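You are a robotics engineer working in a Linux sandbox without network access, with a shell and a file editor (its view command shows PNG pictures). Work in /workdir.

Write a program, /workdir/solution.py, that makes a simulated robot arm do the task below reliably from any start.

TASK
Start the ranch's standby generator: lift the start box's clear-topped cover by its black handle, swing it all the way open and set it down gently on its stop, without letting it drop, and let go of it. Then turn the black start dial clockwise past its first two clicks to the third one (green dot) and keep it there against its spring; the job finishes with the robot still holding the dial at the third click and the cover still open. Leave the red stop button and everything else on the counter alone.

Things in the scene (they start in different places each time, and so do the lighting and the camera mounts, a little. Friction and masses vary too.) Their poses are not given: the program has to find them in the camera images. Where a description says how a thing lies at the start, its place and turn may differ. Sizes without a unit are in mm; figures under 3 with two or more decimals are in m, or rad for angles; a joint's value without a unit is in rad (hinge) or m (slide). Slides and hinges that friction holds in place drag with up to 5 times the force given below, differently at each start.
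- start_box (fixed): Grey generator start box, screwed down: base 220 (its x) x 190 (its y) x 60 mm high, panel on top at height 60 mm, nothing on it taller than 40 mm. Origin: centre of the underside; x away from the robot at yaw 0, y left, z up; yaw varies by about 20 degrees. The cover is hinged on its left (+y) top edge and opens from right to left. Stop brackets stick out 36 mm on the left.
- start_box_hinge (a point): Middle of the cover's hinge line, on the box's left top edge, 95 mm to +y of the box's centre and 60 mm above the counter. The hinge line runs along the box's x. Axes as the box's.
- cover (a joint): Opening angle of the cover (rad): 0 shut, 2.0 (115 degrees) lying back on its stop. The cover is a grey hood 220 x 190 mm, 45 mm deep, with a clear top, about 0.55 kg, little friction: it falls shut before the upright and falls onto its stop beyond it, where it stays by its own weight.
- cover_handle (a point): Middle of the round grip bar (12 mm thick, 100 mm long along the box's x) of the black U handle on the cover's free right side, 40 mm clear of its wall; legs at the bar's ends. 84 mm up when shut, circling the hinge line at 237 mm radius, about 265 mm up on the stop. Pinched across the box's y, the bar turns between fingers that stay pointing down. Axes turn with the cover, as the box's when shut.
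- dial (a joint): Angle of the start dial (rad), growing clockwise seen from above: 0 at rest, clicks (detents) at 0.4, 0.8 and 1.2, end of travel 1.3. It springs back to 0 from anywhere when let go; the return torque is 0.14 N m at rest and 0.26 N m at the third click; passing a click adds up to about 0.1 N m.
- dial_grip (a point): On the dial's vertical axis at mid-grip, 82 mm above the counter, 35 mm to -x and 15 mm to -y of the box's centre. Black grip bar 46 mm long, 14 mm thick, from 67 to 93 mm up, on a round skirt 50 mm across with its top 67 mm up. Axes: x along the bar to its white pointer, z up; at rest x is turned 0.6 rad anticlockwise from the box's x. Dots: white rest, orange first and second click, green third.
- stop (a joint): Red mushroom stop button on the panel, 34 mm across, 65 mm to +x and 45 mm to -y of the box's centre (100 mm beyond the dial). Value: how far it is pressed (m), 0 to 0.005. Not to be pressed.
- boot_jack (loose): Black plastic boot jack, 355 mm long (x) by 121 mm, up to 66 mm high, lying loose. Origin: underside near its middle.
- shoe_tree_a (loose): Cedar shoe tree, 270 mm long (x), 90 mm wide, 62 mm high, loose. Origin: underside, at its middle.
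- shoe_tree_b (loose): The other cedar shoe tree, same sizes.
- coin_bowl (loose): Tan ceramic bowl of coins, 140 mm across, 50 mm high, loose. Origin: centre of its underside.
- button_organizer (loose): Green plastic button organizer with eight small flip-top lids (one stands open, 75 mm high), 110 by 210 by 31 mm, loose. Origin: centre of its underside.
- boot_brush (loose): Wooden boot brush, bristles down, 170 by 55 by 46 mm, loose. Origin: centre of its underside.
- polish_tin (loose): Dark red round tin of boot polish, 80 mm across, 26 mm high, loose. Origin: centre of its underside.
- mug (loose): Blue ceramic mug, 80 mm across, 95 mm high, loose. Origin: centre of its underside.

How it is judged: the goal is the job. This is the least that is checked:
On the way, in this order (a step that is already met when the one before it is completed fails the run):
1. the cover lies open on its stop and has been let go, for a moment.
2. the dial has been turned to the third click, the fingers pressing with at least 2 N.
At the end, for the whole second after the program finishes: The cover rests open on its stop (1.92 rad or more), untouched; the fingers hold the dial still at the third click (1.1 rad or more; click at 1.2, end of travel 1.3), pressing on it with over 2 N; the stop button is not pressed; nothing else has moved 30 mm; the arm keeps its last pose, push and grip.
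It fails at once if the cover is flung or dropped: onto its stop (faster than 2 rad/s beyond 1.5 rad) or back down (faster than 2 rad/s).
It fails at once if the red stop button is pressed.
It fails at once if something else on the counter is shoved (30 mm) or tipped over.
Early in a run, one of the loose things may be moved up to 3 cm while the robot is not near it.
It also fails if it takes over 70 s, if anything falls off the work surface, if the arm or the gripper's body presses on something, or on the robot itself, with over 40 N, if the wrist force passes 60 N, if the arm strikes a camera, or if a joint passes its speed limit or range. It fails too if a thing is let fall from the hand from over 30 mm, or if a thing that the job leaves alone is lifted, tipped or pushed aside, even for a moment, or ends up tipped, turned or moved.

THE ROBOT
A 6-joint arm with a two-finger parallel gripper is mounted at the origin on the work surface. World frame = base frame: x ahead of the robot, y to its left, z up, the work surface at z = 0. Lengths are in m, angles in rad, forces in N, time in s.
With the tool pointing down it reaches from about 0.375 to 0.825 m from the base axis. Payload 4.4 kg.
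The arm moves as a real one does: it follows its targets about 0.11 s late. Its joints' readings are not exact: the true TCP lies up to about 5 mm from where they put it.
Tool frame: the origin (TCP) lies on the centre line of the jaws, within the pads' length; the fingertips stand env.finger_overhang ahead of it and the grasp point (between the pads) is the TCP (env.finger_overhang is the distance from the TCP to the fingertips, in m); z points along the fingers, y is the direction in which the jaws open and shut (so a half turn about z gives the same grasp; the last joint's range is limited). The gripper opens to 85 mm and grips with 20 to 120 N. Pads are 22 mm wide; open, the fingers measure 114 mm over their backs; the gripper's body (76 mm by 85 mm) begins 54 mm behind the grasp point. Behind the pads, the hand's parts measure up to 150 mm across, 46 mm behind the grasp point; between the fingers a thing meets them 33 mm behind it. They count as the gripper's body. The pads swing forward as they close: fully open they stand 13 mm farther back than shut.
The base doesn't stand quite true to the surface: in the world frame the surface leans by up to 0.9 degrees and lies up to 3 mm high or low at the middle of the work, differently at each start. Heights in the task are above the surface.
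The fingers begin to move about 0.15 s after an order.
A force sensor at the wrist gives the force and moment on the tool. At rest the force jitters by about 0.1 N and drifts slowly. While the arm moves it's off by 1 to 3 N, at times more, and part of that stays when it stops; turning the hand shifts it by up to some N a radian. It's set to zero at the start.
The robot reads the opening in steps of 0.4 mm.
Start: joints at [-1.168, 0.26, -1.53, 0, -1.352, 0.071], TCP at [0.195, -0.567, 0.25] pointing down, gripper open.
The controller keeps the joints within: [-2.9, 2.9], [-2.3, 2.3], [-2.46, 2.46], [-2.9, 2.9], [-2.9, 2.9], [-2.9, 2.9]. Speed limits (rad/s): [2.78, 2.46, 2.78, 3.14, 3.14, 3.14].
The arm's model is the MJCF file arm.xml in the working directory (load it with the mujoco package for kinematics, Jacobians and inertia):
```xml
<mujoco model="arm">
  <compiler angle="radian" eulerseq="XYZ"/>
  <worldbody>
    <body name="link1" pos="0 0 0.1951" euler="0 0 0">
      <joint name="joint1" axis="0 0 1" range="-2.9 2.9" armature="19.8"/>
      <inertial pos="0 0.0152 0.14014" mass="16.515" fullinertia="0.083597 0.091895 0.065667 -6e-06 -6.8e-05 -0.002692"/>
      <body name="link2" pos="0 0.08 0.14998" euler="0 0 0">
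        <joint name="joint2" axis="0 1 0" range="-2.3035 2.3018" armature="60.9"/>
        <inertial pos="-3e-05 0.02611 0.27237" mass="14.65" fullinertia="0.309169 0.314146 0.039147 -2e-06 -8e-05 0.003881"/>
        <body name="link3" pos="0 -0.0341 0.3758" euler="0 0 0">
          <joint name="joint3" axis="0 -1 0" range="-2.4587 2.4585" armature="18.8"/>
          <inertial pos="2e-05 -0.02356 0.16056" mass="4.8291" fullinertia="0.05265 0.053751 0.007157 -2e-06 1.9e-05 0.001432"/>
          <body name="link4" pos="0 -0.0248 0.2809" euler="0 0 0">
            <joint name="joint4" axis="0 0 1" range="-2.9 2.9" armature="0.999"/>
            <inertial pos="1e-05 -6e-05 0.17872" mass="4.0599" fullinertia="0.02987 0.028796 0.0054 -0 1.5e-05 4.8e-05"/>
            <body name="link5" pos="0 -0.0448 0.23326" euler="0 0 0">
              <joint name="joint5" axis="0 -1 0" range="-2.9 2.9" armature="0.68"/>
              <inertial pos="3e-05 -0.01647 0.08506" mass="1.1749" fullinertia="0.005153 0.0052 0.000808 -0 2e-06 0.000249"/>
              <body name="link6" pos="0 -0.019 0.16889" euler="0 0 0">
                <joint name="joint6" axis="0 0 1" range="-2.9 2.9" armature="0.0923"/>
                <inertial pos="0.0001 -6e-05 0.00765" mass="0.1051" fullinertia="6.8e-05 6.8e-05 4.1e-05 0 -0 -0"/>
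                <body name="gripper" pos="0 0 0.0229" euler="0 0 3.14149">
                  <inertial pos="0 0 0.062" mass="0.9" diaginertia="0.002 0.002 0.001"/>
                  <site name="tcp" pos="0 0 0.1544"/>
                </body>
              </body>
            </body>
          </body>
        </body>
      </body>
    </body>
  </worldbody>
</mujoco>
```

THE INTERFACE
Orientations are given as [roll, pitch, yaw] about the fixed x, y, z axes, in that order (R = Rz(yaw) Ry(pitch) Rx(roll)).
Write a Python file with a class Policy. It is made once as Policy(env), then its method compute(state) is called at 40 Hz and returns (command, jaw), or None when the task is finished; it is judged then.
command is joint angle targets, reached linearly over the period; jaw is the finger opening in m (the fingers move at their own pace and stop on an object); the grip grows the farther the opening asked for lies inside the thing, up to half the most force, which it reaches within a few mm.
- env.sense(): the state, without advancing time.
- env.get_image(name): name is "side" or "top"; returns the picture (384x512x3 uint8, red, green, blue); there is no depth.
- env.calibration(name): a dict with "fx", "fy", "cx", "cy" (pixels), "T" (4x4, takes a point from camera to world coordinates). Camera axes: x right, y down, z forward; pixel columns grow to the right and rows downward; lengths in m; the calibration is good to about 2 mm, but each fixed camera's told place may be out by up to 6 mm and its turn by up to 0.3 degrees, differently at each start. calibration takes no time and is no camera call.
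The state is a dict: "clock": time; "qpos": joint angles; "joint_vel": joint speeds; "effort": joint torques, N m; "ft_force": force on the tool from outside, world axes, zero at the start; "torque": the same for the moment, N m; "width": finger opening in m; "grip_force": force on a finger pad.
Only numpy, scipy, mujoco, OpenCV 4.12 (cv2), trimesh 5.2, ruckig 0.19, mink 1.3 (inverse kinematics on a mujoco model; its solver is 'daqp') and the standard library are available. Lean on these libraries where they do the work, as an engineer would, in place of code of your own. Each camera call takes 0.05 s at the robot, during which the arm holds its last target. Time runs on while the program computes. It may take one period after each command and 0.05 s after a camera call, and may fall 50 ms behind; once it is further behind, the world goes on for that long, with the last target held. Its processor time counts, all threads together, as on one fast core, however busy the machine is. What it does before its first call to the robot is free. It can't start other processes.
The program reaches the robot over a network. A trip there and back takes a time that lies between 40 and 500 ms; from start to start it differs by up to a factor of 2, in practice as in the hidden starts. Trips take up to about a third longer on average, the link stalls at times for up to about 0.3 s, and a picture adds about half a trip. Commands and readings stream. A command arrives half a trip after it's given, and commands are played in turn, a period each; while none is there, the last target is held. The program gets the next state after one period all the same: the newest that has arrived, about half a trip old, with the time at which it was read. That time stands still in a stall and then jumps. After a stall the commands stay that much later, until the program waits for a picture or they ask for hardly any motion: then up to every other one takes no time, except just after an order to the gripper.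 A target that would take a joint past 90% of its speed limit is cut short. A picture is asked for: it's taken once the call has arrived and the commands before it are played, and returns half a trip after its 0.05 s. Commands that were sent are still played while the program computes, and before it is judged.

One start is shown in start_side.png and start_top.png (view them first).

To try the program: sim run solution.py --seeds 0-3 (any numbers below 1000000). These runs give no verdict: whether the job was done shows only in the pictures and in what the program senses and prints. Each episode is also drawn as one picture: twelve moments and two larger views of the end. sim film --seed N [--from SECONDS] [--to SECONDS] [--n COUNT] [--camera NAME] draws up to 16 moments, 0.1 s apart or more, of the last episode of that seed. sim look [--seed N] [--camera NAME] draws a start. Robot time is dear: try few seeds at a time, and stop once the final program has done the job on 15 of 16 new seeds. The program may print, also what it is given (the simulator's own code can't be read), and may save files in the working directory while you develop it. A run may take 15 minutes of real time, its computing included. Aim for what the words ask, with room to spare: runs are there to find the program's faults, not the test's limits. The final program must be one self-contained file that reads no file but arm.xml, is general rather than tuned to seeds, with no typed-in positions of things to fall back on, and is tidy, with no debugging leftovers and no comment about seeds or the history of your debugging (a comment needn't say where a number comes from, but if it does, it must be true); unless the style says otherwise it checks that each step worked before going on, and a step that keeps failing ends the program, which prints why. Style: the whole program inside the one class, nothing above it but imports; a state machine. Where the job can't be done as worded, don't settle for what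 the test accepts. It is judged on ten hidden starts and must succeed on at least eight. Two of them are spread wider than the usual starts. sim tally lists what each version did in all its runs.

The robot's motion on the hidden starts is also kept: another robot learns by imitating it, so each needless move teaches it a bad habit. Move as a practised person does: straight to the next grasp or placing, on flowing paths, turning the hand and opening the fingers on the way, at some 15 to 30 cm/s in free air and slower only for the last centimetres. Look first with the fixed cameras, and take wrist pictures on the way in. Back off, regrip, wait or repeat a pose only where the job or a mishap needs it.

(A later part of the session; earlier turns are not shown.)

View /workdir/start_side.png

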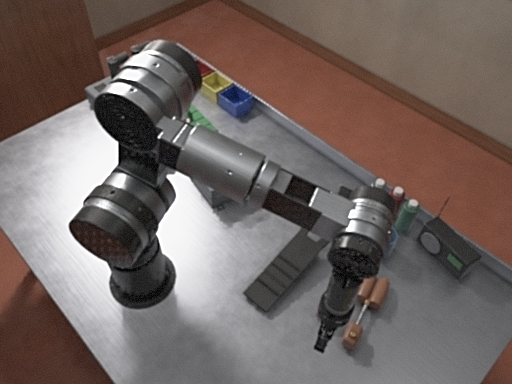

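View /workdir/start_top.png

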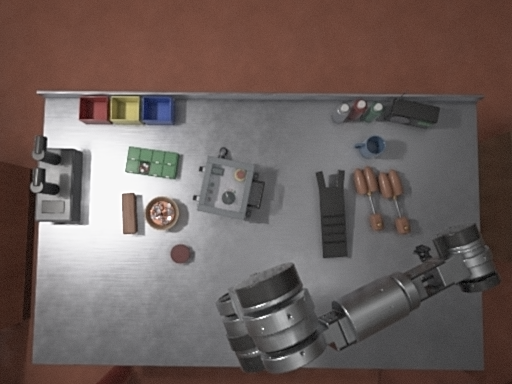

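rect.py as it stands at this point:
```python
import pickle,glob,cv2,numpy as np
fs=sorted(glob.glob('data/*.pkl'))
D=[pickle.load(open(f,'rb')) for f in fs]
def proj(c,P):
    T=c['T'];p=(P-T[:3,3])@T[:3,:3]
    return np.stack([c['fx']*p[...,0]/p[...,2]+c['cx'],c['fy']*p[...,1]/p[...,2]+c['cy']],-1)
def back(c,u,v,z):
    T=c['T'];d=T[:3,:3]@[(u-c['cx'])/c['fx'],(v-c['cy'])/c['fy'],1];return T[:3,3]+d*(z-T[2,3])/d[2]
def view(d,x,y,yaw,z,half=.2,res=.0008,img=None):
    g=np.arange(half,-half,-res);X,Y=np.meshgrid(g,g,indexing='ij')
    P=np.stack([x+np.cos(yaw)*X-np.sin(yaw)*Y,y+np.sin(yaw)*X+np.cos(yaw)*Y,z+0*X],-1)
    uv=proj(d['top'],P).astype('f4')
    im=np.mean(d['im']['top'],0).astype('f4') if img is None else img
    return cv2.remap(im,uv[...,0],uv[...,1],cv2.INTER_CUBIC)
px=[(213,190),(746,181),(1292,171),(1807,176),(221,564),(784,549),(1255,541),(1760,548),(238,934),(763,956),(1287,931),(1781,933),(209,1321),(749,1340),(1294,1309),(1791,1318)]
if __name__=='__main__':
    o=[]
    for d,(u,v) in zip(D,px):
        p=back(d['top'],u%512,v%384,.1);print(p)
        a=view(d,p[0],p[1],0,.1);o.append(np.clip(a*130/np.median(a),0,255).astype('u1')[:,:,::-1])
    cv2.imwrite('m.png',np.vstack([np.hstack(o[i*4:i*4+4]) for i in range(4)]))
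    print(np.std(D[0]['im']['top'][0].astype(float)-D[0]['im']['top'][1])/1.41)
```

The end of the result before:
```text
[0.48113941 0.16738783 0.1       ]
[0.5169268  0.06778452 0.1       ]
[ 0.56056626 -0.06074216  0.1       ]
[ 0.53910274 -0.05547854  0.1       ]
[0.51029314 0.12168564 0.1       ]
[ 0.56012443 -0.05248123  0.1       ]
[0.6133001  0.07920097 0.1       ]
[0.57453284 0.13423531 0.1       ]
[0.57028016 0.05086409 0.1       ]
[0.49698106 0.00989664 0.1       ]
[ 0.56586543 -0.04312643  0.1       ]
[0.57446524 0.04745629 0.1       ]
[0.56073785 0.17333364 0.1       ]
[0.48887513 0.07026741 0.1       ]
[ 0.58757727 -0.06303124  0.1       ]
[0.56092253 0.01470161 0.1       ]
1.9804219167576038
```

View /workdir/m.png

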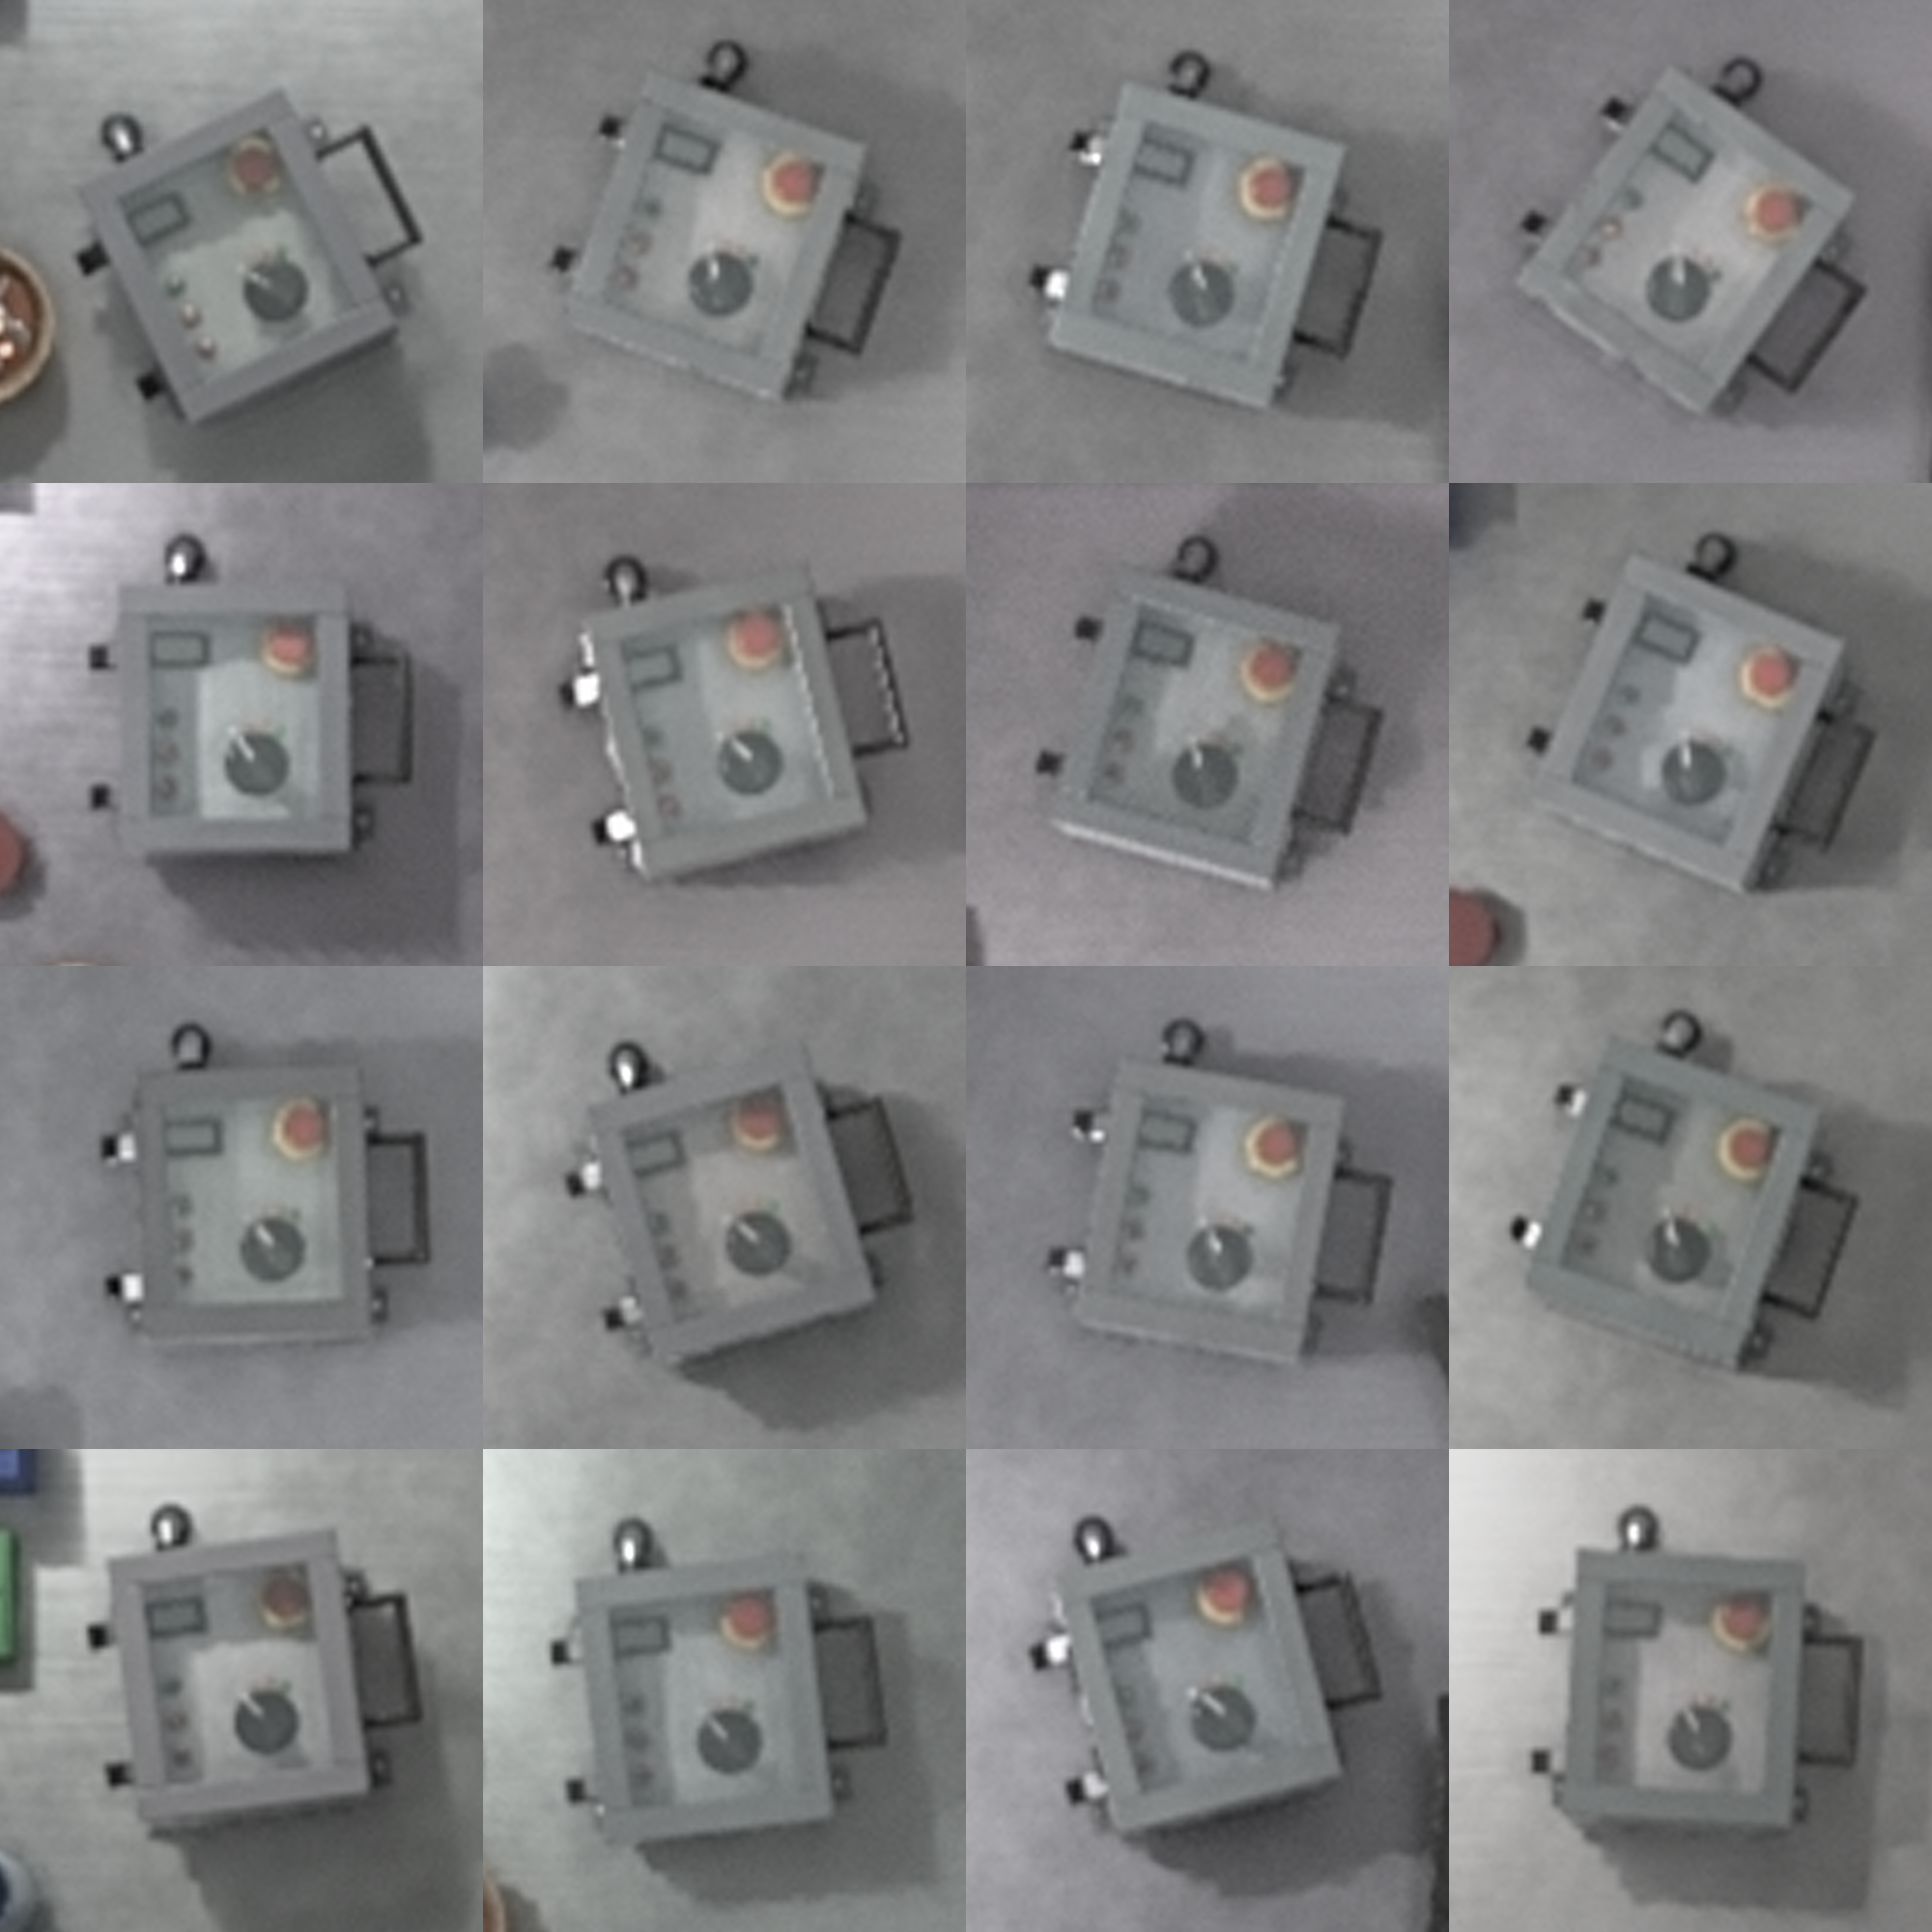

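```bash
cd /workdir; cat > vis.py <<'E'
import numpy as np, cv2, time
from scipy import ndimage, optimize
from rect import *
def ring(x,y,z,r,n=12,a0=0,a1=2*np.pi):
    a=np.linspace(a0,a1,n,endpoint=False);return np.c_[x+r*np.cos(a),y+r*np.sin(a),np.full(n,z)]
def line(a,b,n): return np.linspace(a,b,n)
def model(extra):
    F=[]
    F.append((0,ring(-.035,-.015,.067,.020,16),ring(-.035,-.015,.062,.030,16)))
    F.append((1,np.r_[ring(.065,-.045,.088,.012),ring(.065,-.045,.088,.006,6)],ring(.065,-.045,.088,.024)))
    bar=line([-.045,-.141,.084],[.045,-.141,.084],12);o=np.array([0,.011,0])
    F.append((0,bar,np.r_[bar+o,bar-o]))
    leg=np.r_[line([-.05,-.11,.084],[-.05,-.135,.084],4),line([.05,-.11,.084],[.05,-.135,.084],4)];o=np.array([.010,0,0])
    F.append((0,leg,np.r_[leg+o,leg-o]))
    return F+extra
def chans(im):
    l=np.log(im+8);return [cv2.GaussianBlur(a,(0,0),.6) for a in (-l.mean(2),2*(l[...,0]-l[...,1]))]
def contrasts(C,c,F,poses):
    poses=np.atleast_2d(poses);cs,sn=np.cos(poses[:,2:]),np.sin(poses[:,2:]);out=[]
    for ch,a,b in F:
        p=np.r_[a,b]
        P=np.stack([poses[:,:1]+cs*p[:,0]-sn*p[:,1],poses[:,1:2]+sn*p[:,0]+cs*p[:,1],0*cs+p[:,2]],-1)
        uv=proj(c,P);v=ndimage.map_coordinates(C[ch],[uv[...,1],uv[...,0]],order=1,mode='nearest')
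        out.append(v[:,:len(a)].mean(1)-v[:,len(a):].mean(1))
    return np.array(out).T
if __name__=='__main__':
    F=model([]);V=[];PO=[]
    for d,(u,v) in zip(D,px):
        c=d['top'];C=chans(d['im']['top'][0].astype('f4'));p=back(c,u%512,v%384,.1)
        G=np.stack(np.meshgrid(p[0]+np.arange(-.016,.017,.004),p[1]+np.arange(-.016,.017,.004),np.arange(-.8,.8,.04)),-1).reshape(-1,3)
        g=G[contrasts(C,c,F,G).sum(1).argmax()]
        r=optimize.minimize(lambda x:-contrasts(C,c,F,x).sum(),g,method='Nelder-Mead',options=dict(initial_simplex=g+np.r_[np.zeros((1,3)),np.diag([.003,.003,.03])],xatol=1e-4))
        print(r.x.round(4),contrasts(C,c,F,r.x).round(2));PO.append(r.x)
        V.append([view(d,*r.x,z,res=.0005) for z in (.06,.084)])
    np.save('po.npy',PO)
    m=np.mean([[a*130/np.median(a) for a in v] for v in V],0)
    cv2.imwrite('m.png',np.clip(np.hstack(m)[:,:,::-1]*1.3,0,255).astype('u1'))
E
python vis.py
```

View /workdir/m.png

```text
[0.4667 0.1713 0.4581] [[0.35 0.27 0.76 0.41]]
[ 0.5231  0.0758 -0.339 ] [[0.3  0.43 0.39 0.37]]
[ 0.5597 -0.0528 -0.2888] [[0.22 0.4  0.33 0.39]]
[ 0.5406 -0.0528 -0.6082] [[0.3  0.4  0.4  0.33]]
[0.515  0.1269 0.0076] [[0.35 0.39 0.23 0.23]]
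[ 0.5632 -0.0554  0.2476] [[0.27 0.39 0.24 0.39]]
[ 0.6141  0.0891 -0.2625] [[0.23 0.4  0.32 0.16]]
[ 0.5769  0.1357 -0.3954] [[0.26 0.49 0.28 0.16]]
[0.5739 0.0424 0.0363] [[0.3  0.41 0.39 0.42]]
[0.4982 0.005  0.2916] [[0.3  0.3  0.23 0.35]]
[ 0.5646 -0.0452 -0.1741] [[0.27 0.4  0.32 0.26]]
[ 0.5808  0.0622 -0.3272] [[0.29 0.44 0.29 0.37]]
[0.5716 0.1761 0.1366] [[0.4  0.19 0.47 0.41]]
[0.4815 0.087  0.1236] [[0.34 0.41 0.22 0.33]]
[ 0.598  -0.0546  0.2716] [[0.26 0.44 0.22 0.42]]
[ 0.5608  0.0205 -0.0459] [[0.32 0.35 0.26 0.3 ]]
```

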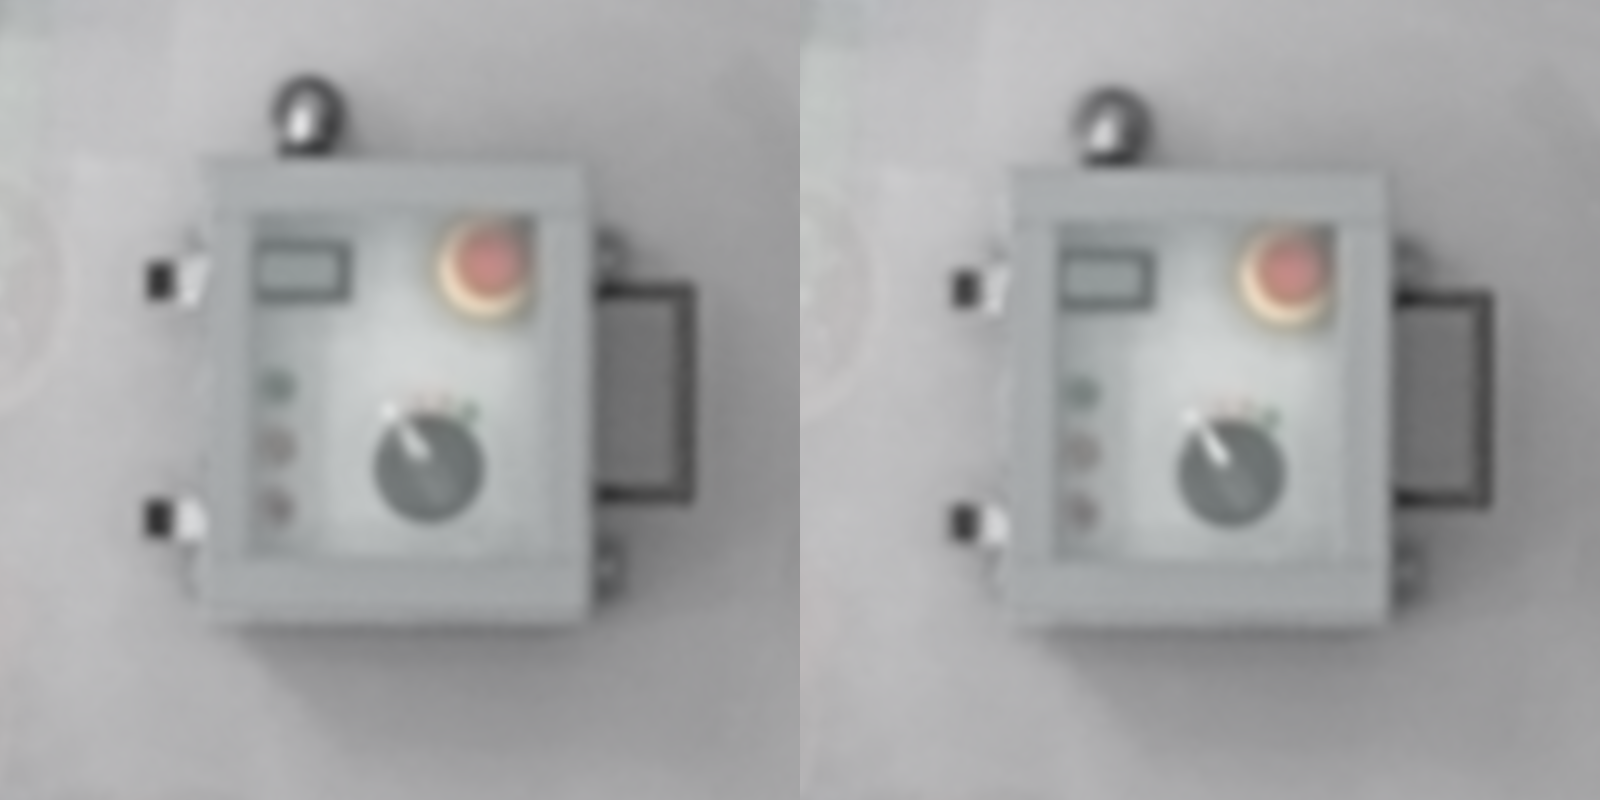

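```bash
cd /workdir; cat > solution.py <<'E'
import cv2
import mink
import mujoco
import numpy as np
import ruckig
from scipy import interpolate, ndimage, optimize
from scipy.spatial.transform import Rotation


class Policy:
    """Opens the start box's cover, then turns the dial to its third click and holds it.

    A state machine: each state is a method that runs once a period, and `enter` switches.
    Hand poses are (x, y, z, yaw) in the box's frame, fingers pointing down. The top camera
    gives that frame to about a centimetre; `shift` holds what touch has added to it.
    """

    DT = 0.025

    # The box, in its own frame.
    HINGE = np.array([0.0, 0.095, 0.060])
    HANDLE = np.array([0.0, -0.141, 0.084])
    HANDLE_THICK = 0.012
    COVER_OPEN = 2.0
    DIAL = np.array([-0.035, -0.015, 0.082])
    DIAL_THICK = 0.014
    DIAL_REST_YAW = 0.6
    BUTTON = np.array([0.065, -0.045, 0.088])

    # Grasps.
    HANDLE_DEPTH = 0.004       # TCP below the bar: room for the bar to roll along the pads
    HANDLE_GAP = 0.038         # puts the inner finger midway between bar and cover
    DIAL_TIP_HEIGHT = 0.076    # fingertips, clear of the skirt
    DIAL_GAP = 0.050
    DIAL_TURN = 1.22

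    def __init__(self, env):
        self.env = env
        self.model = mujoco.MjModel.from_xml_path("arm.xml")
        self.arm = mink.Configuration(self.model)
        self.reach_task = mink.FrameTask("tcp", "site", position_cost=1.0, orientation_cost=0.5)
        self.limits = [mink.ConfigurationLimit(self.model)]
        self.marks = self.box_marks()
        self.box = None
        self.pose = None
        self.shift = np.zeros(3)
        self.jaw = 0.085
        self.tare = np.zeros(3)
        self.path = []
        self.enter(self.look)

    # ---------------------------------------------------------------- state machine

    def compute(self, state):
        self.sensed = state
        if self.box is not None:
            self.force = self.box_turn.T @ state["ft_force"] - self.tare
        self.ticks += 1
        self.state()
        if self.state == self.done:
            return None
        if self.pose is None:
            return state["qpos"], self.jaw
        return self.joints_for(self.pose), self.jaw

    def enter(self, state, path=()):
        self.state, self.path, self.ticks = state, list(path), 0

    def fail(self, why):
        print("Giving up:", why)
        self.enter(self.done)

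    def done(self):
        pass

    def advance(self):
        if self.path:
            self.pose = self.path.pop(0)
        return not self.path

    def look(self):
        found = self.find_box(self.env.get_image("top"), self.env.calibration("top"))
        if found is None:
            if self.ticks >= 3:
                self.fail("the start box is not in the top camera's picture")
            return
        self.box = np.array([found[0], found[1], 0.0])
        self.box_turn = Rotation.from_euler("z", found[2]).as_matrix()
        self.arm.update(self.sensed["qpos"])
        self.pose = self.pose_of(self.sensed["qpos"])
        self.hand_yaw = np.pi * np.round(self.pose[3] / np.pi)
        goal = self.handle_pose(0.0)
        up = np.array([0, 0, 1.0, 0])
        above = goal + up * (self.pose[2] - goal[2])
        self.jaw = self.HANDLE_GAP
        self.enter(self.reach_handle, self.curve([self.pose, 0.3 * self.pose + 0.7 * above, above, goal + 0.07 * up, goal], 0.04))

    def reach_handle(self):
        if self.advance():
            self.enter(self.pinch_handle)

    def pinch(self, thick, squeeze):
        if self.ticks == 8:
            self.tare = self.tare + self.force
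        if self.ticks <= 8:
            return False
        across = np.array([-np.sin(self.pose[3]), np.cos(self.pose[3]), 0.0])
        push = self.force @ across
        self.shift += across * self.give(push, 1.0, 0.002, 0.02)
        if abs(push) < 4:
            self.jaw = max(self.jaw - 0.025 * self.DT, thick - squeeze)
        return self.ticks > 100

    def give(self, force, slack, gain, fastest):
        return np.clip(gain * (force - np.clip(force, -slack, slack)), -fastest, fastest) * self.DT

    def pinch_handle(self):
        if self.pinch(self.HANDLE_THICK, 0.002):
            self.enter(self.swing, [self.handle_pose(a) for a in self.profile(self.COVER_OPEN + 0.06, 0.85, 1.8, 0.11, 0.06)])

    def swing(self):
        end = self.advance()
        out = self.pose[:3] + [0, 0, self.HANDLE_DEPTH] - self.HINGE
        out /= np.linalg.norm(out)
        along = np.array([0, out[2], -out[1]])
        self.shift += out * self.give(self.force @ out, 3.0, 0.001, 0.015)
        if end or (out[1] > 0.3 and self.force @ along < -5):
            self.jaw = 0.034
            self.enter(self.release)

    def release(self):
        if self.ticks > 24:
            goal = np.r_[self.DIAL[:2], self.DIAL_TIP_HEIGHT + self.env.finger_overhang, self.hand_yaw + self.DIAL_REST_YAW]
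            self.shift, self.pose = self.grasp_shift, self.pose + np.r_[self.shift - self.grasp_shift, 0]
            up = np.array([0, 0, 1.0, 0])
            top = self.pose[2] + 0.08
            self.jaw = 0.04
            self.enter(self.reach_dial, self.curve([self.pose, self.pose + 0.04 * up, self.pose + 0.08 * up, goal + up * (top - goal[2]), goal + 0.1 * up, goal], 0.03))

    def reach_dial(self):
        if self.ticks == 40:
            self.jaw = self.DIAL_GAP
        if self.advance():
            self.enter(self.pinch_dial)

    def pinch_dial(self):
        if self.pinch(self.DIAL_THICK, 0.008):
            self.enter(self.turn, [self.pose - [0, 0, 0, a] for a in self.profile(self.DIAL_TURN, 0.8, 2.0)])

    def turn(self):
        for i in range(2):
            self.shift[i] += self.give(self.force[i], 2.0, 0.001, 0.015)
        if self.advance():
            self.enter(self.hold)

    def hold(self):
        if self.ticks > 20:
            self.enter(self.done)

    # ---------------------------------------------------------------- motion

    def handle_pose(self, angle):
        if angle < 1e-3:
            self.grasp_shift = self.shift.copy()
        bar = self.HINGE + Rotation.from_euler("x", -angle).apply(self.HANDLE - self.HINGE)
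        return np.r_[bar - [0, 0, self.HANDLE_DEPTH], self.hand_yaw]

    def profile(self, length, speed, accel, slow_length=0.0, slow_speed=0.0):
        """Jerk-limited distances, one a period, from rest to rest with a slow last stretch."""
        legs = [(length - slow_length, slow_speed, speed)]
        if slow_length:
            legs.append((length, 0.0, slow_speed))
        planner, order = ruckig.Ruckig(1), ruckig.InputParameter(1)
        order.max_acceleration, order.max_jerk = [accel], [8 * accel]
        distances, time = [], self.DT
        for end, end_speed, top_speed in legs:
            order.target_position, order.target_velocity = [end], [end_speed]
            order.max_velocity = [top_speed]
            leg = ruckig.Trajectory(1)
            planner.calculate(order, leg)
            while time < leg.duration:
                distances.append(leg.at_time(time)[0][0])
                time += self.DT
            time -= leg.duration
            order.current_position, order.current_velocity = [end], [end_speed]
        return np.array(distances + [length])

    def curve(self, corners, slow_length):
        """Poses, one a period, on a smooth curve that rounds off the given corners."""
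        knots = np.r_[0, 0, 0, np.linspace(0, 1, len(corners) - 2), 1, 1, 1]
        spline = interpolate.BSpline(knots, np.array(corners), 3)
        grid = np.linspace(0, 1, 400)
        run = np.r_[0, np.cumsum(np.linalg.norm(np.diff(spline(grid)[:, :3], axis=0), axis=1))]
        return spline(np.interp(self.profile(run[-1], 0.28, 0.6, slow_length, 0.05), run, grid))

    def joints_for(self, pose):
        turn = self.box_turn @ Rotation.from_euler("xz", [np.pi, pose[3]]).as_matrix()
        place = self.box + self.box_turn @ (pose[:3] + self.shift)
        self.reach_task.set_target(mink.SE3.from_rotation_and_translation(mink.SO3.from_matrix(turn), place))
        for _ in range(2):
            rate = mink.solve_ik(self.arm, [self.reach_task], self.DT, "daqp", damping=1e-5, limits=self.limits)
            self.arm.integrate_inplace(rate, self.DT)
        return self.arm.q

    def pose_of(self, joints):
        tcp = mink.Configuration(self.model, joints).get_transform_frame_to_world("tcp", "site")
        turn = self.box_turn.T @ tcp.rotation().as_matrix()
        place = self.box_turn.T @ (tcp.translation() - self.box) - self.shift
        return np.r_[place, np.arctan2(turn[1, 0], turn[0, 0])]

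    # ---------------------------------------------------------------- vision

    def box_marks(self):
        """What shows of the shut box from above: (channel, points on it, points around it)."""
        def ring(centre, radius, count):
            angles = np.linspace(0, 2 * np.pi, count, endpoint=False)
            return centre + radius * np.c_[np.cos(angles), np.sin(angles), np.zeros(count)]

        def stroke(points, aside):
            return points, np.r_[points + aside, points - aside]

        skirt = np.r_[self.DIAL[:2], 0.065]
        bar = self.HANDLE + np.linspace([-0.045, 0, 0], [0.045, 0, 0], 12)
        legs = self.HANDLE + [[x, y, 0] for x in (-0.05, 0.05) for y in (0.006, 0.014, 0.022, 0.030)]
        pads = np.array([[-0.06, 0.120, 0.06], [0.06, 0.120, 0.06]])
        pad_rims = np.r_[pads + [0.015, 0, 0], pads - [0.015, 0, 0], pads + [0, 0.013, 0], pads - [0, 0.013, 0]]
        return [
            ("red", np.r_[ring(self.BUTTON, 0.012, 12), ring(self.BUTTON, 0.006, 6)], ring(self.BUTTON, 0.024, 12)),
            ("dark", ring(skirt, 0.020, 16), ring(skirt, 0.030, 16)),
            ("dark", *stroke(bar, [0, 0.011, 0])),
            ("dark", *stroke(legs, [0.010, 0, 0])),
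            ("dark", np.r_[pads + [0.004, 0, 0], pads - [0.004, 0, 0]], pad_rims),
        ]

    def contrasts(self, channels, camera, poses):
        """How well each mark stands out, for each box pose (x, y, yaw)."""
        x, y, yaw = np.atleast_2d(poses).T[:, :, None]
        cos, sin = np.cos(yaw), np.sin(yaw)
        result = []
        for channel, on, around in self.marks:
            px, py, pz = np.r_[on, around].T
            world = np.stack([x + cos * px - sin * py, y + sin * px + cos * py, 0 * x + pz], -1)
            seen = (world - camera["T"][:3, 3]) @ camera["T"][:3, :3]
            columns = camera["fx"] * seen[..., 0] / seen[..., 2] + camera["cx"]
            rows = camera["fy"] * seen[..., 1] / seen[..., 2] + camera["cy"]
            values = ndimage.map_coordinates(channels[channel], [rows, columns], order=1, mode="nearest")
            result.append(values[:, :len(on)].mean(1) - values[:, len(on):].mean(1))
        return np.array(result).T

    def find_box(self, picture, camera):
        """The box's (x, y, yaw), or None: tries every yaw about each small red spot, then refines."""
        light = cv2.GaussianBlur(np.log(picture.astype(np.float32) + 8), (0, 0), 0.6)
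        channels = {"dark": -light.mean(2), "red": 2 * (light[..., 0] - light[..., 1])}
        spots = cv2.GaussianBlur(channels["red"], (0, 0), 2.5) - cv2.GaussianBlur(channels["red"], (0, 0), 6)
        rows, columns = np.nonzero((spots == cv2.dilate(spots, np.ones((9, 9)))) & (spots > 0.04))
        rays = np.c_[(columns - camera["cx"]) / camera["fx"], (rows - camera["cy"]) / camera["fy"],
                     np.ones(len(rows))] @ camera["T"][:3, :3].T
        eye = camera["T"][:3, 3]
        buttons = (eye + rays * (self.BUTTON[2] - eye[2]) / rays[:, 2:])[:, :2]
        buttons = buttons[np.linalg.norm(buttons, axis=1) < 0.95]
        if not len(buttons):
            return None
        yaws = np.arange(-1.2, 1.2, 0.025)
        levers = Rotation.from_euler("z", yaws[:, None]).apply(self.BUTTON)[:, :2]
        poses = np.concatenate([np.c_[button - levers, yaws] for button in buttons])
        guess = poses[np.minimum(self.contrasts(channels, camera, poses), 0.2).sum(1).argmax()]
        simplex = guess + np.r_[np.zeros((1, 3)), np.diag([0.003, 0.003, 0.02])]
        pose = optimize.minimize(lambda p: -np.tanh(self.contrasts(channels, camera, p) / 0.6).sum(), guess, method="Nelder-Mead",
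                                 options={"initial_simplex": simplex, "xatol": 3e-4, "fatol": 1e-3}).x
        return pose if self.contrasts(channels, camera, pose).min() > 0.05 else None
E
cat > tv.py <<'E'
from solution import *
from rect import D
import time
p=Policy(None);PO=np.load('po.npy')
oc=p.contrasts
def c(*a):
    p.last=oc(*a);p.n=max(p.n,len(p.last));return p.last
p.contrasts=c
for d,po in zip(D,PO):
    p.n=0;t=time.process_time();r=[p.find_box(i,d['top']) for i in d['im']['top']];t=time.process_time()-t
    print(((r[0]-po)*1000).round(1),((r[1]-r[0])*1000).round(1),p.last.round(2),p.n,round(t/2,3))
E
python tv.py
cat > wrap.py <<'E'

import pickle as _pk, time as _t
_P=Policy
class Policy(_P):
    def compute(s,st):
        if not hasattr(s,'log'): s.log=[]
        n=s.state.__name__
        t0=_t.process_time();r=_P.compute(s,st);t0=_t.process_time()-t0
        if s.box is not None and r is not None:
            s.log.append(dict(st,n=n,pose=s.pose.copy(),shift=s.shift.copy(),jaw=s.jaw,F=s.box_turn.T@st['ft_force'],M=s.box_turn.T@st['torque'],tare=s.tare.copy(),act=s.pose_of(st['qpos'])+np.r_[s.shift,0],q=np.array(r[0]),cpu=t0))
            if s.state.__name__!=n: print(f"{st['clock']:.2f} {n}->{s.state.__name__} shift",(s.shift*1e3).round(1),'F',(s.log[-1]['F']-s.tare).round(1),'Mz %.2f w %.1f g %.1f'%(st['torque'][2],st['width']*1e3,st['grip_force']))
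        if r is None:
            if s.box is not None: print('box',s.box.round(3),round(np.arctan2(s.box_turn[1,0],s.box_turn[0,0]),3))
            _pk.dump(s.log,open(f'logs/{_t.time():.2f}.pkl','wb'))
        return r
E
cat > plot.py <<'E'
import pickle,glob,sys,numpy as np,cv2
def load(k): 
    L=pickle.load(open(sorted(glob.glob('logs/*'))[k],'rb'));return {k:np.array([l[k] for l in L]) for k in L[0]}
def panel(t,ys,names,n,W=1800,H=230):
    im=np.full((H,W,3),255,'u1');lo,hi=min(y.min() for y in ys),max(y.max() for y in ys)+1e-9
    X=lambda t_:60+(t_-t[0])/(t[-1]-t[0])*(W-70);Y=lambda y:H-15-(y-lo)/(hi-lo)*(H-30)
    for v in np.linspace(lo,hi,5): cv2.line(im,(60,int(Y(v))),(W,int(Y(v))),(225,)*3);cv2.putText(im,'%.2f'%v,(0,int(Y(v))+4),0,.45,(0,0,0))
    cv2.line(im,(60,int(Y(0))),(W,int(Y(0))),(150,)*3)
    for v in range(int(t[0])+1,int(t[-1])+1): cv2.line(im,(int(X(v)),0),(int(X(v)),H),(235,)*3);cv2.putText(im,str(v),(int(X(v)),H-2),0,.4,(0,0,0))
    for i in np.nonzero(n[1:]!=n[:-1])[0]: cv2.line(im,(int(X(t[i])),0),(int(X(t[i])),H),(0,0,0));cv2.putText(im,n[i+1],(int(X(t[i])),12),0,.4,(0,0,0))
    for k,(y,c) in enumerate(zip(ys,[(0,0,220),(0,160,0),(220,0,0),(0,150,200)])):
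        cv2.polylines(im,[np.c_[X(t),Y(y)].astype('i4')],False,c,1,cv2.LINE_AA);cv2.putText(im,names[k],(70,30+15*k),0,.5,c)
    return im
if __name__=='__main__':
    o=[]
    for k in sys.argv[1:]:
        d=load(int(k));t=d['clock'];n=d['n']
        o+=[panel(t,list(d['F'].T),'xyz',n),panel(t,[d['M'][:,2]],['Mz'],n,H=170),panel(t,[np.minimum(d['width']*1e3,60),np.minimum(d['jaw']*1e3,60),d['grip_force']],['w','jaw','grip'],n),panel(t,list(d['shift'].T*1e3),'xyz',n,H=150)]
    cv2.imwrite('m.png',np.vstack(o))
E
mkdir -p logs; cat > go.sh <<'E'
cat solution.py wrap.py > dev.py; sim run dev.py --seeds $1
E
sh go.sh 0-1; python plot.py -2 -1
```

View /workdir/m.png

```text
[ 0.1 -0.4  3.2] [0.1 0.1 0.4] [[0.27 0.35 0.74 0.41 0.92]] 8352 0.15
[ 0.1 -0.2 -1.8] [ 0.   0.  -0.1] [[0.43 0.3  0.39 0.36 0.8 ]] 8640 0.155
[0.  0.4 1. ] [0.1 0.1 0.2] [[0.4  0.21 0.32 0.4  0.86]] 7968 0.163
[-0.2 -0.8 -2.5] [ 0.   0.  -1.3] [[0.4  0.3  0.4  0.33 0.75]] 8544 0.162
[-0.6 -0.3  4.6] [0.1 0.2 1. ] [[0.39 0.35 0.24 0.23 0.87]] 8832 0.158
[ 0.1  1.8 -5.5] [-0.1 -0.   1.3] [[0.39 0.28 0.13 0.42 0.62]] 7872 0.169
[ 0.1 -1.3 -1.8] [-0.2  0.2 -0.7] [[0.4  0.23 0.31 0.16 0.59]] 7488 0.156
[ 0.9 -0.5 -8.5] [-0.1 -0.   1. ] [[0.49 0.26 0.29 0.15 0.79]] 7968 0.184
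[-0.4  0.   3.3] [ 0.   0.1 -0.4] [[0.41 0.31 0.4  0.42 1.1 ]] 9216 0.177
[ 0.1  0.2 -2. ] [-0.1  0.1 -1.3] [[0.3  0.31 0.22 0.34 0.86]] 7584 0.183
[ 0.7  0.3 -4.4] [-0.  0.  0.] [[0.4  0.27 0.31 0.26 0.65]] 7776 0.155
[ 0.6 -0.2 -3.6] [-0.   0.  -0.9] [[0.44 0.29 0.29 0.35 0.95]] 8832 0.161
[-0.6 -0.5  5.1] [ 0.1  0.2 -2. ] [[0.19 0.41 0.46 0.4  1.06]] 8256 0.174
[-0.5 -0.   3.5] [ 0.  -0.1 -0.4] [[0.41 0.34 0.22 0.32 0.87]] 7008 0.172
[-0.3  0.2  1.1] [ 0. -0. -1.] [[0.45 0.26 0.22 0.42 0.96]] 8160 0.176
[ 0.   0.3 -0.1] [ 0.2 -0.1 -1.9] [[0.35 0.33 0.26 0.3  0.84]] 7296 0.16
seed 0: stopped at 4.21 s: the force at the wrist passed 60 N (4.21 s, 0.12 s of it while the program computed)
  peaks (forces smoothed over 0.04 s; joint_speed as a share of its limit): {'wrist_N': 65.73, 'joint_speed': 0.23}
  printed:
    0.00 look->reach_handle shift [0. 0. 0.] F [0. 0. 0.] Mz 0.00 w 85.6 g 0.0
    4.03 reach_handle->pinch_handle shift [0. 0. 0.] F [-0.9  0.1  0.2] Mz 0.00 w 38.1 g 0.0
seed 1: stopped at 4.63 s: the force at the wrist passed 60 N (4.63 s, 0.12 s of it while the program computed)
  peaks (forces smoothed over 0.04 s; joint_speed as a share of its limit): {'wrist_N': 60.16, 'joint_speed': 0.38}
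  printed:
    0.00 look->reach_handle shift [0. 0. 0.] F [0. 0. 0.] Mz 0.00 w 85.6 g 0.0
    4.38 reach_handle->pinch_handle shift [0. 0. 0.] F [ -1.1 -22.9  21. ] Mz -0.08 w 38.1 g 11.9
seed 0 drawn, picture: /workdir/pics/film_18_0.png
seed 1 drawn, picture: /workdir/pics/film_18_1.png
2 run
Traceback (most recent call last):
  File "/workdir/plot.py", line 17, in <module>
    d=load(int(k));t=d['clock'];n=d['n']
  File "/workdir/plot.py", line 3, in load
    L=pickle.load(open(sorted(glob.glob('logs/*'))[k],'rb'));return {k:np.array([l[k] for l in L]) for k in L[0]}
                       ~~~~~~~~~~~~~~~~~~~~~~~~~~~^^^
IndexError: list index out of range
```

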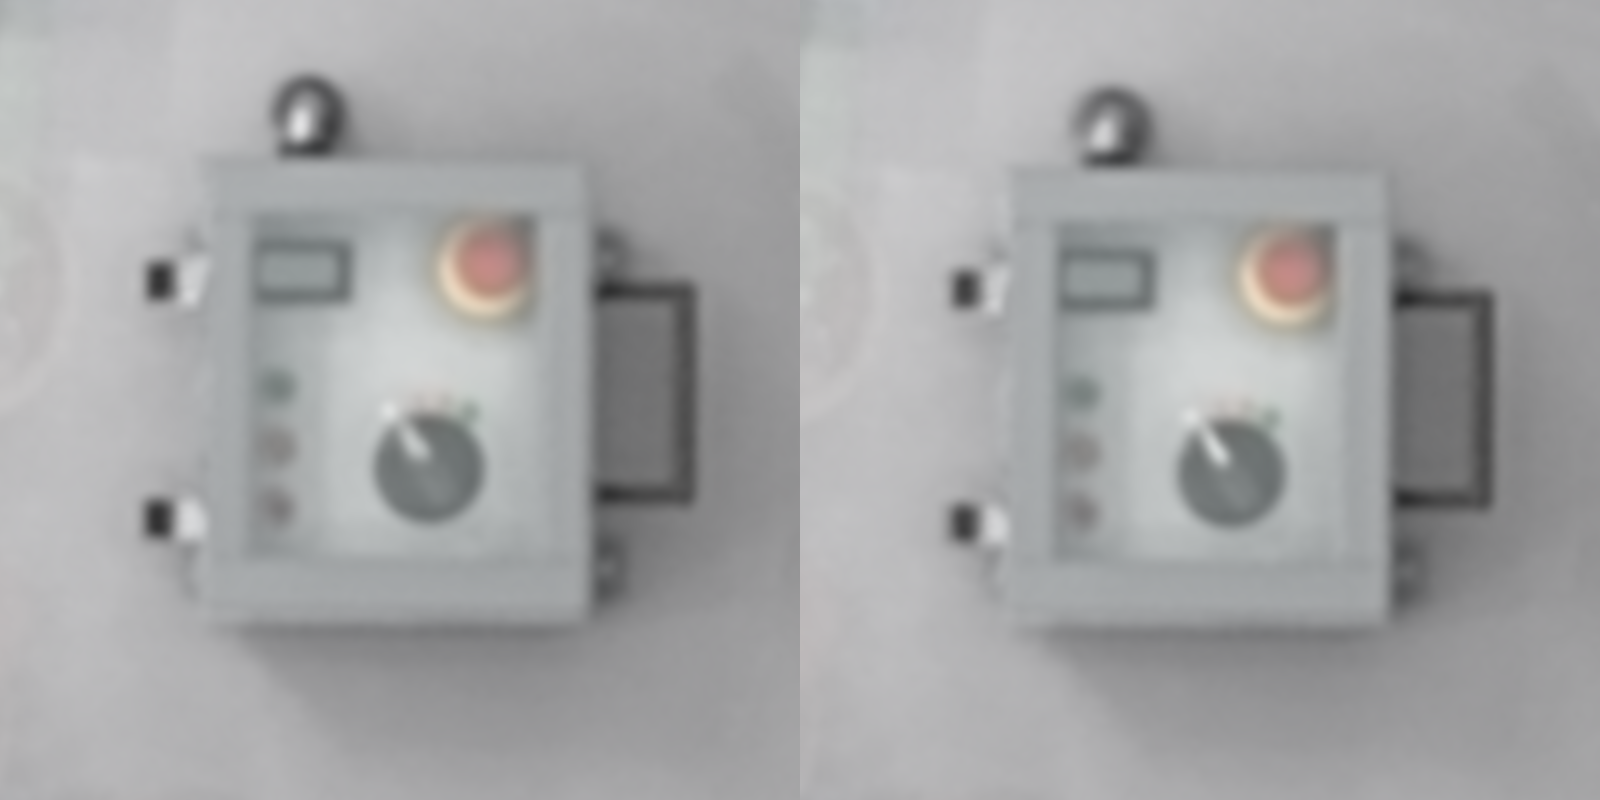

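View /workdir/pics/film_18_0.png

View /workdir/pics/film_18_1.png

```bash
cd /workdir; sim film --seed 1 --from 3.9 --n 4 --camera x; sim film --seed 1 --from 4.2 --n 4 --camera side
```

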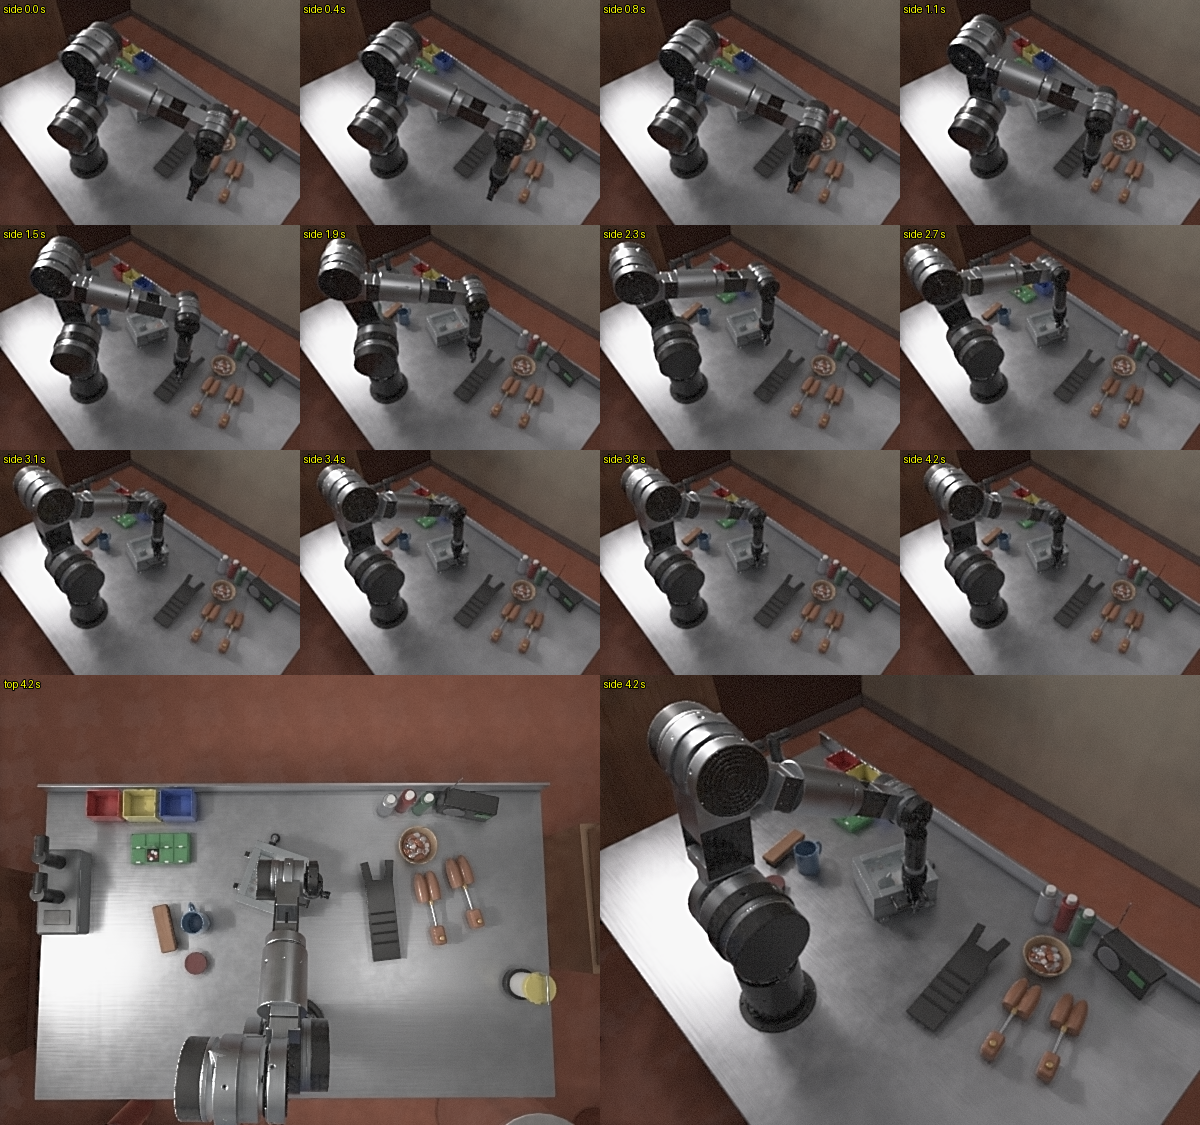

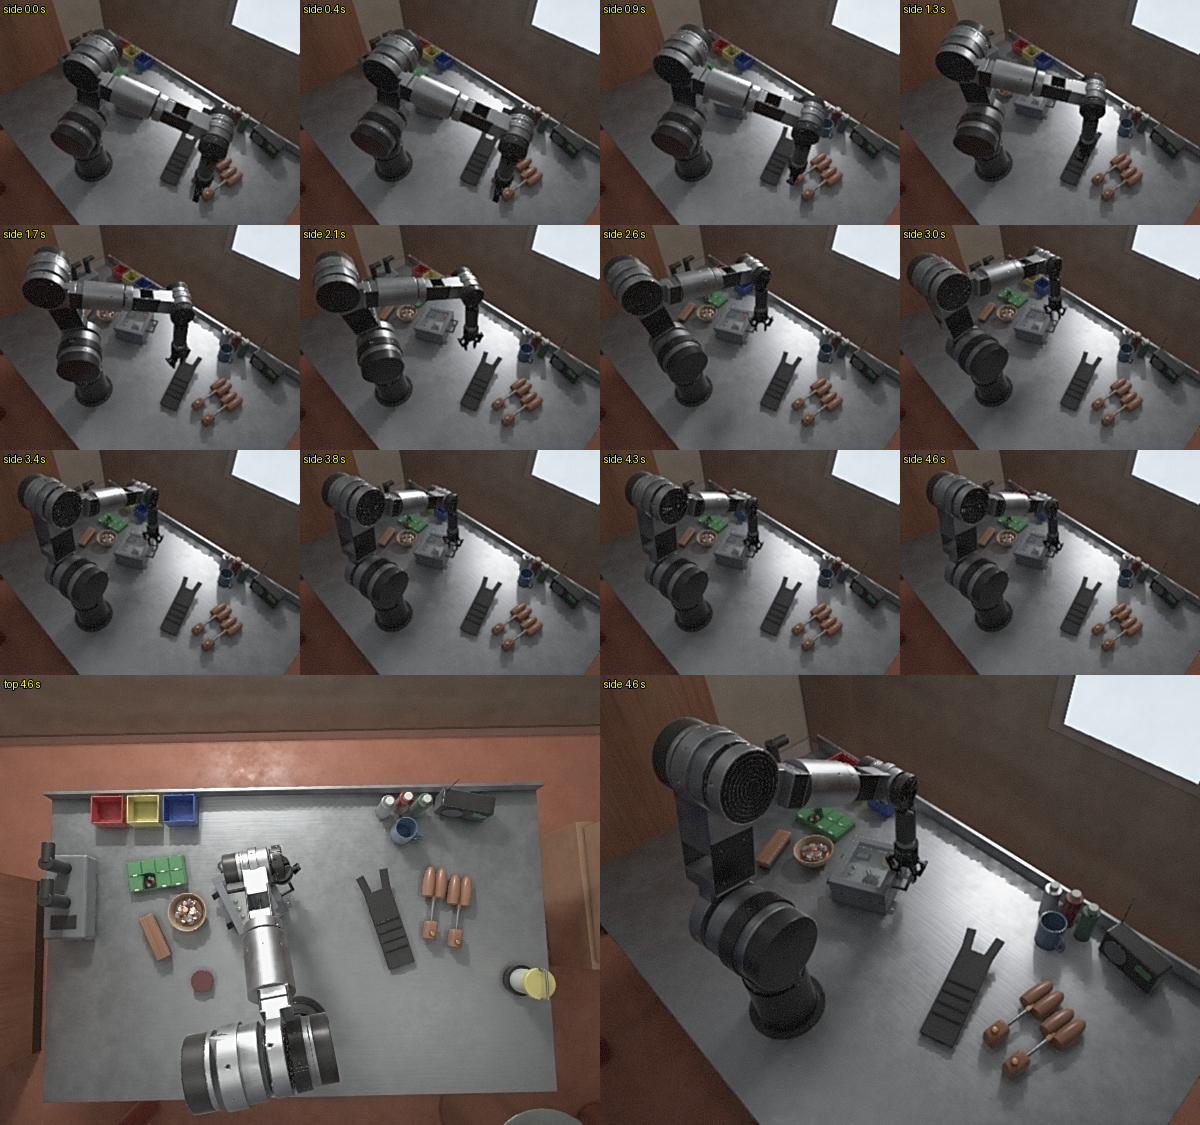

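```text
picture: /workdir/pics/part_0_1.png
refused: cameras: side, top
```

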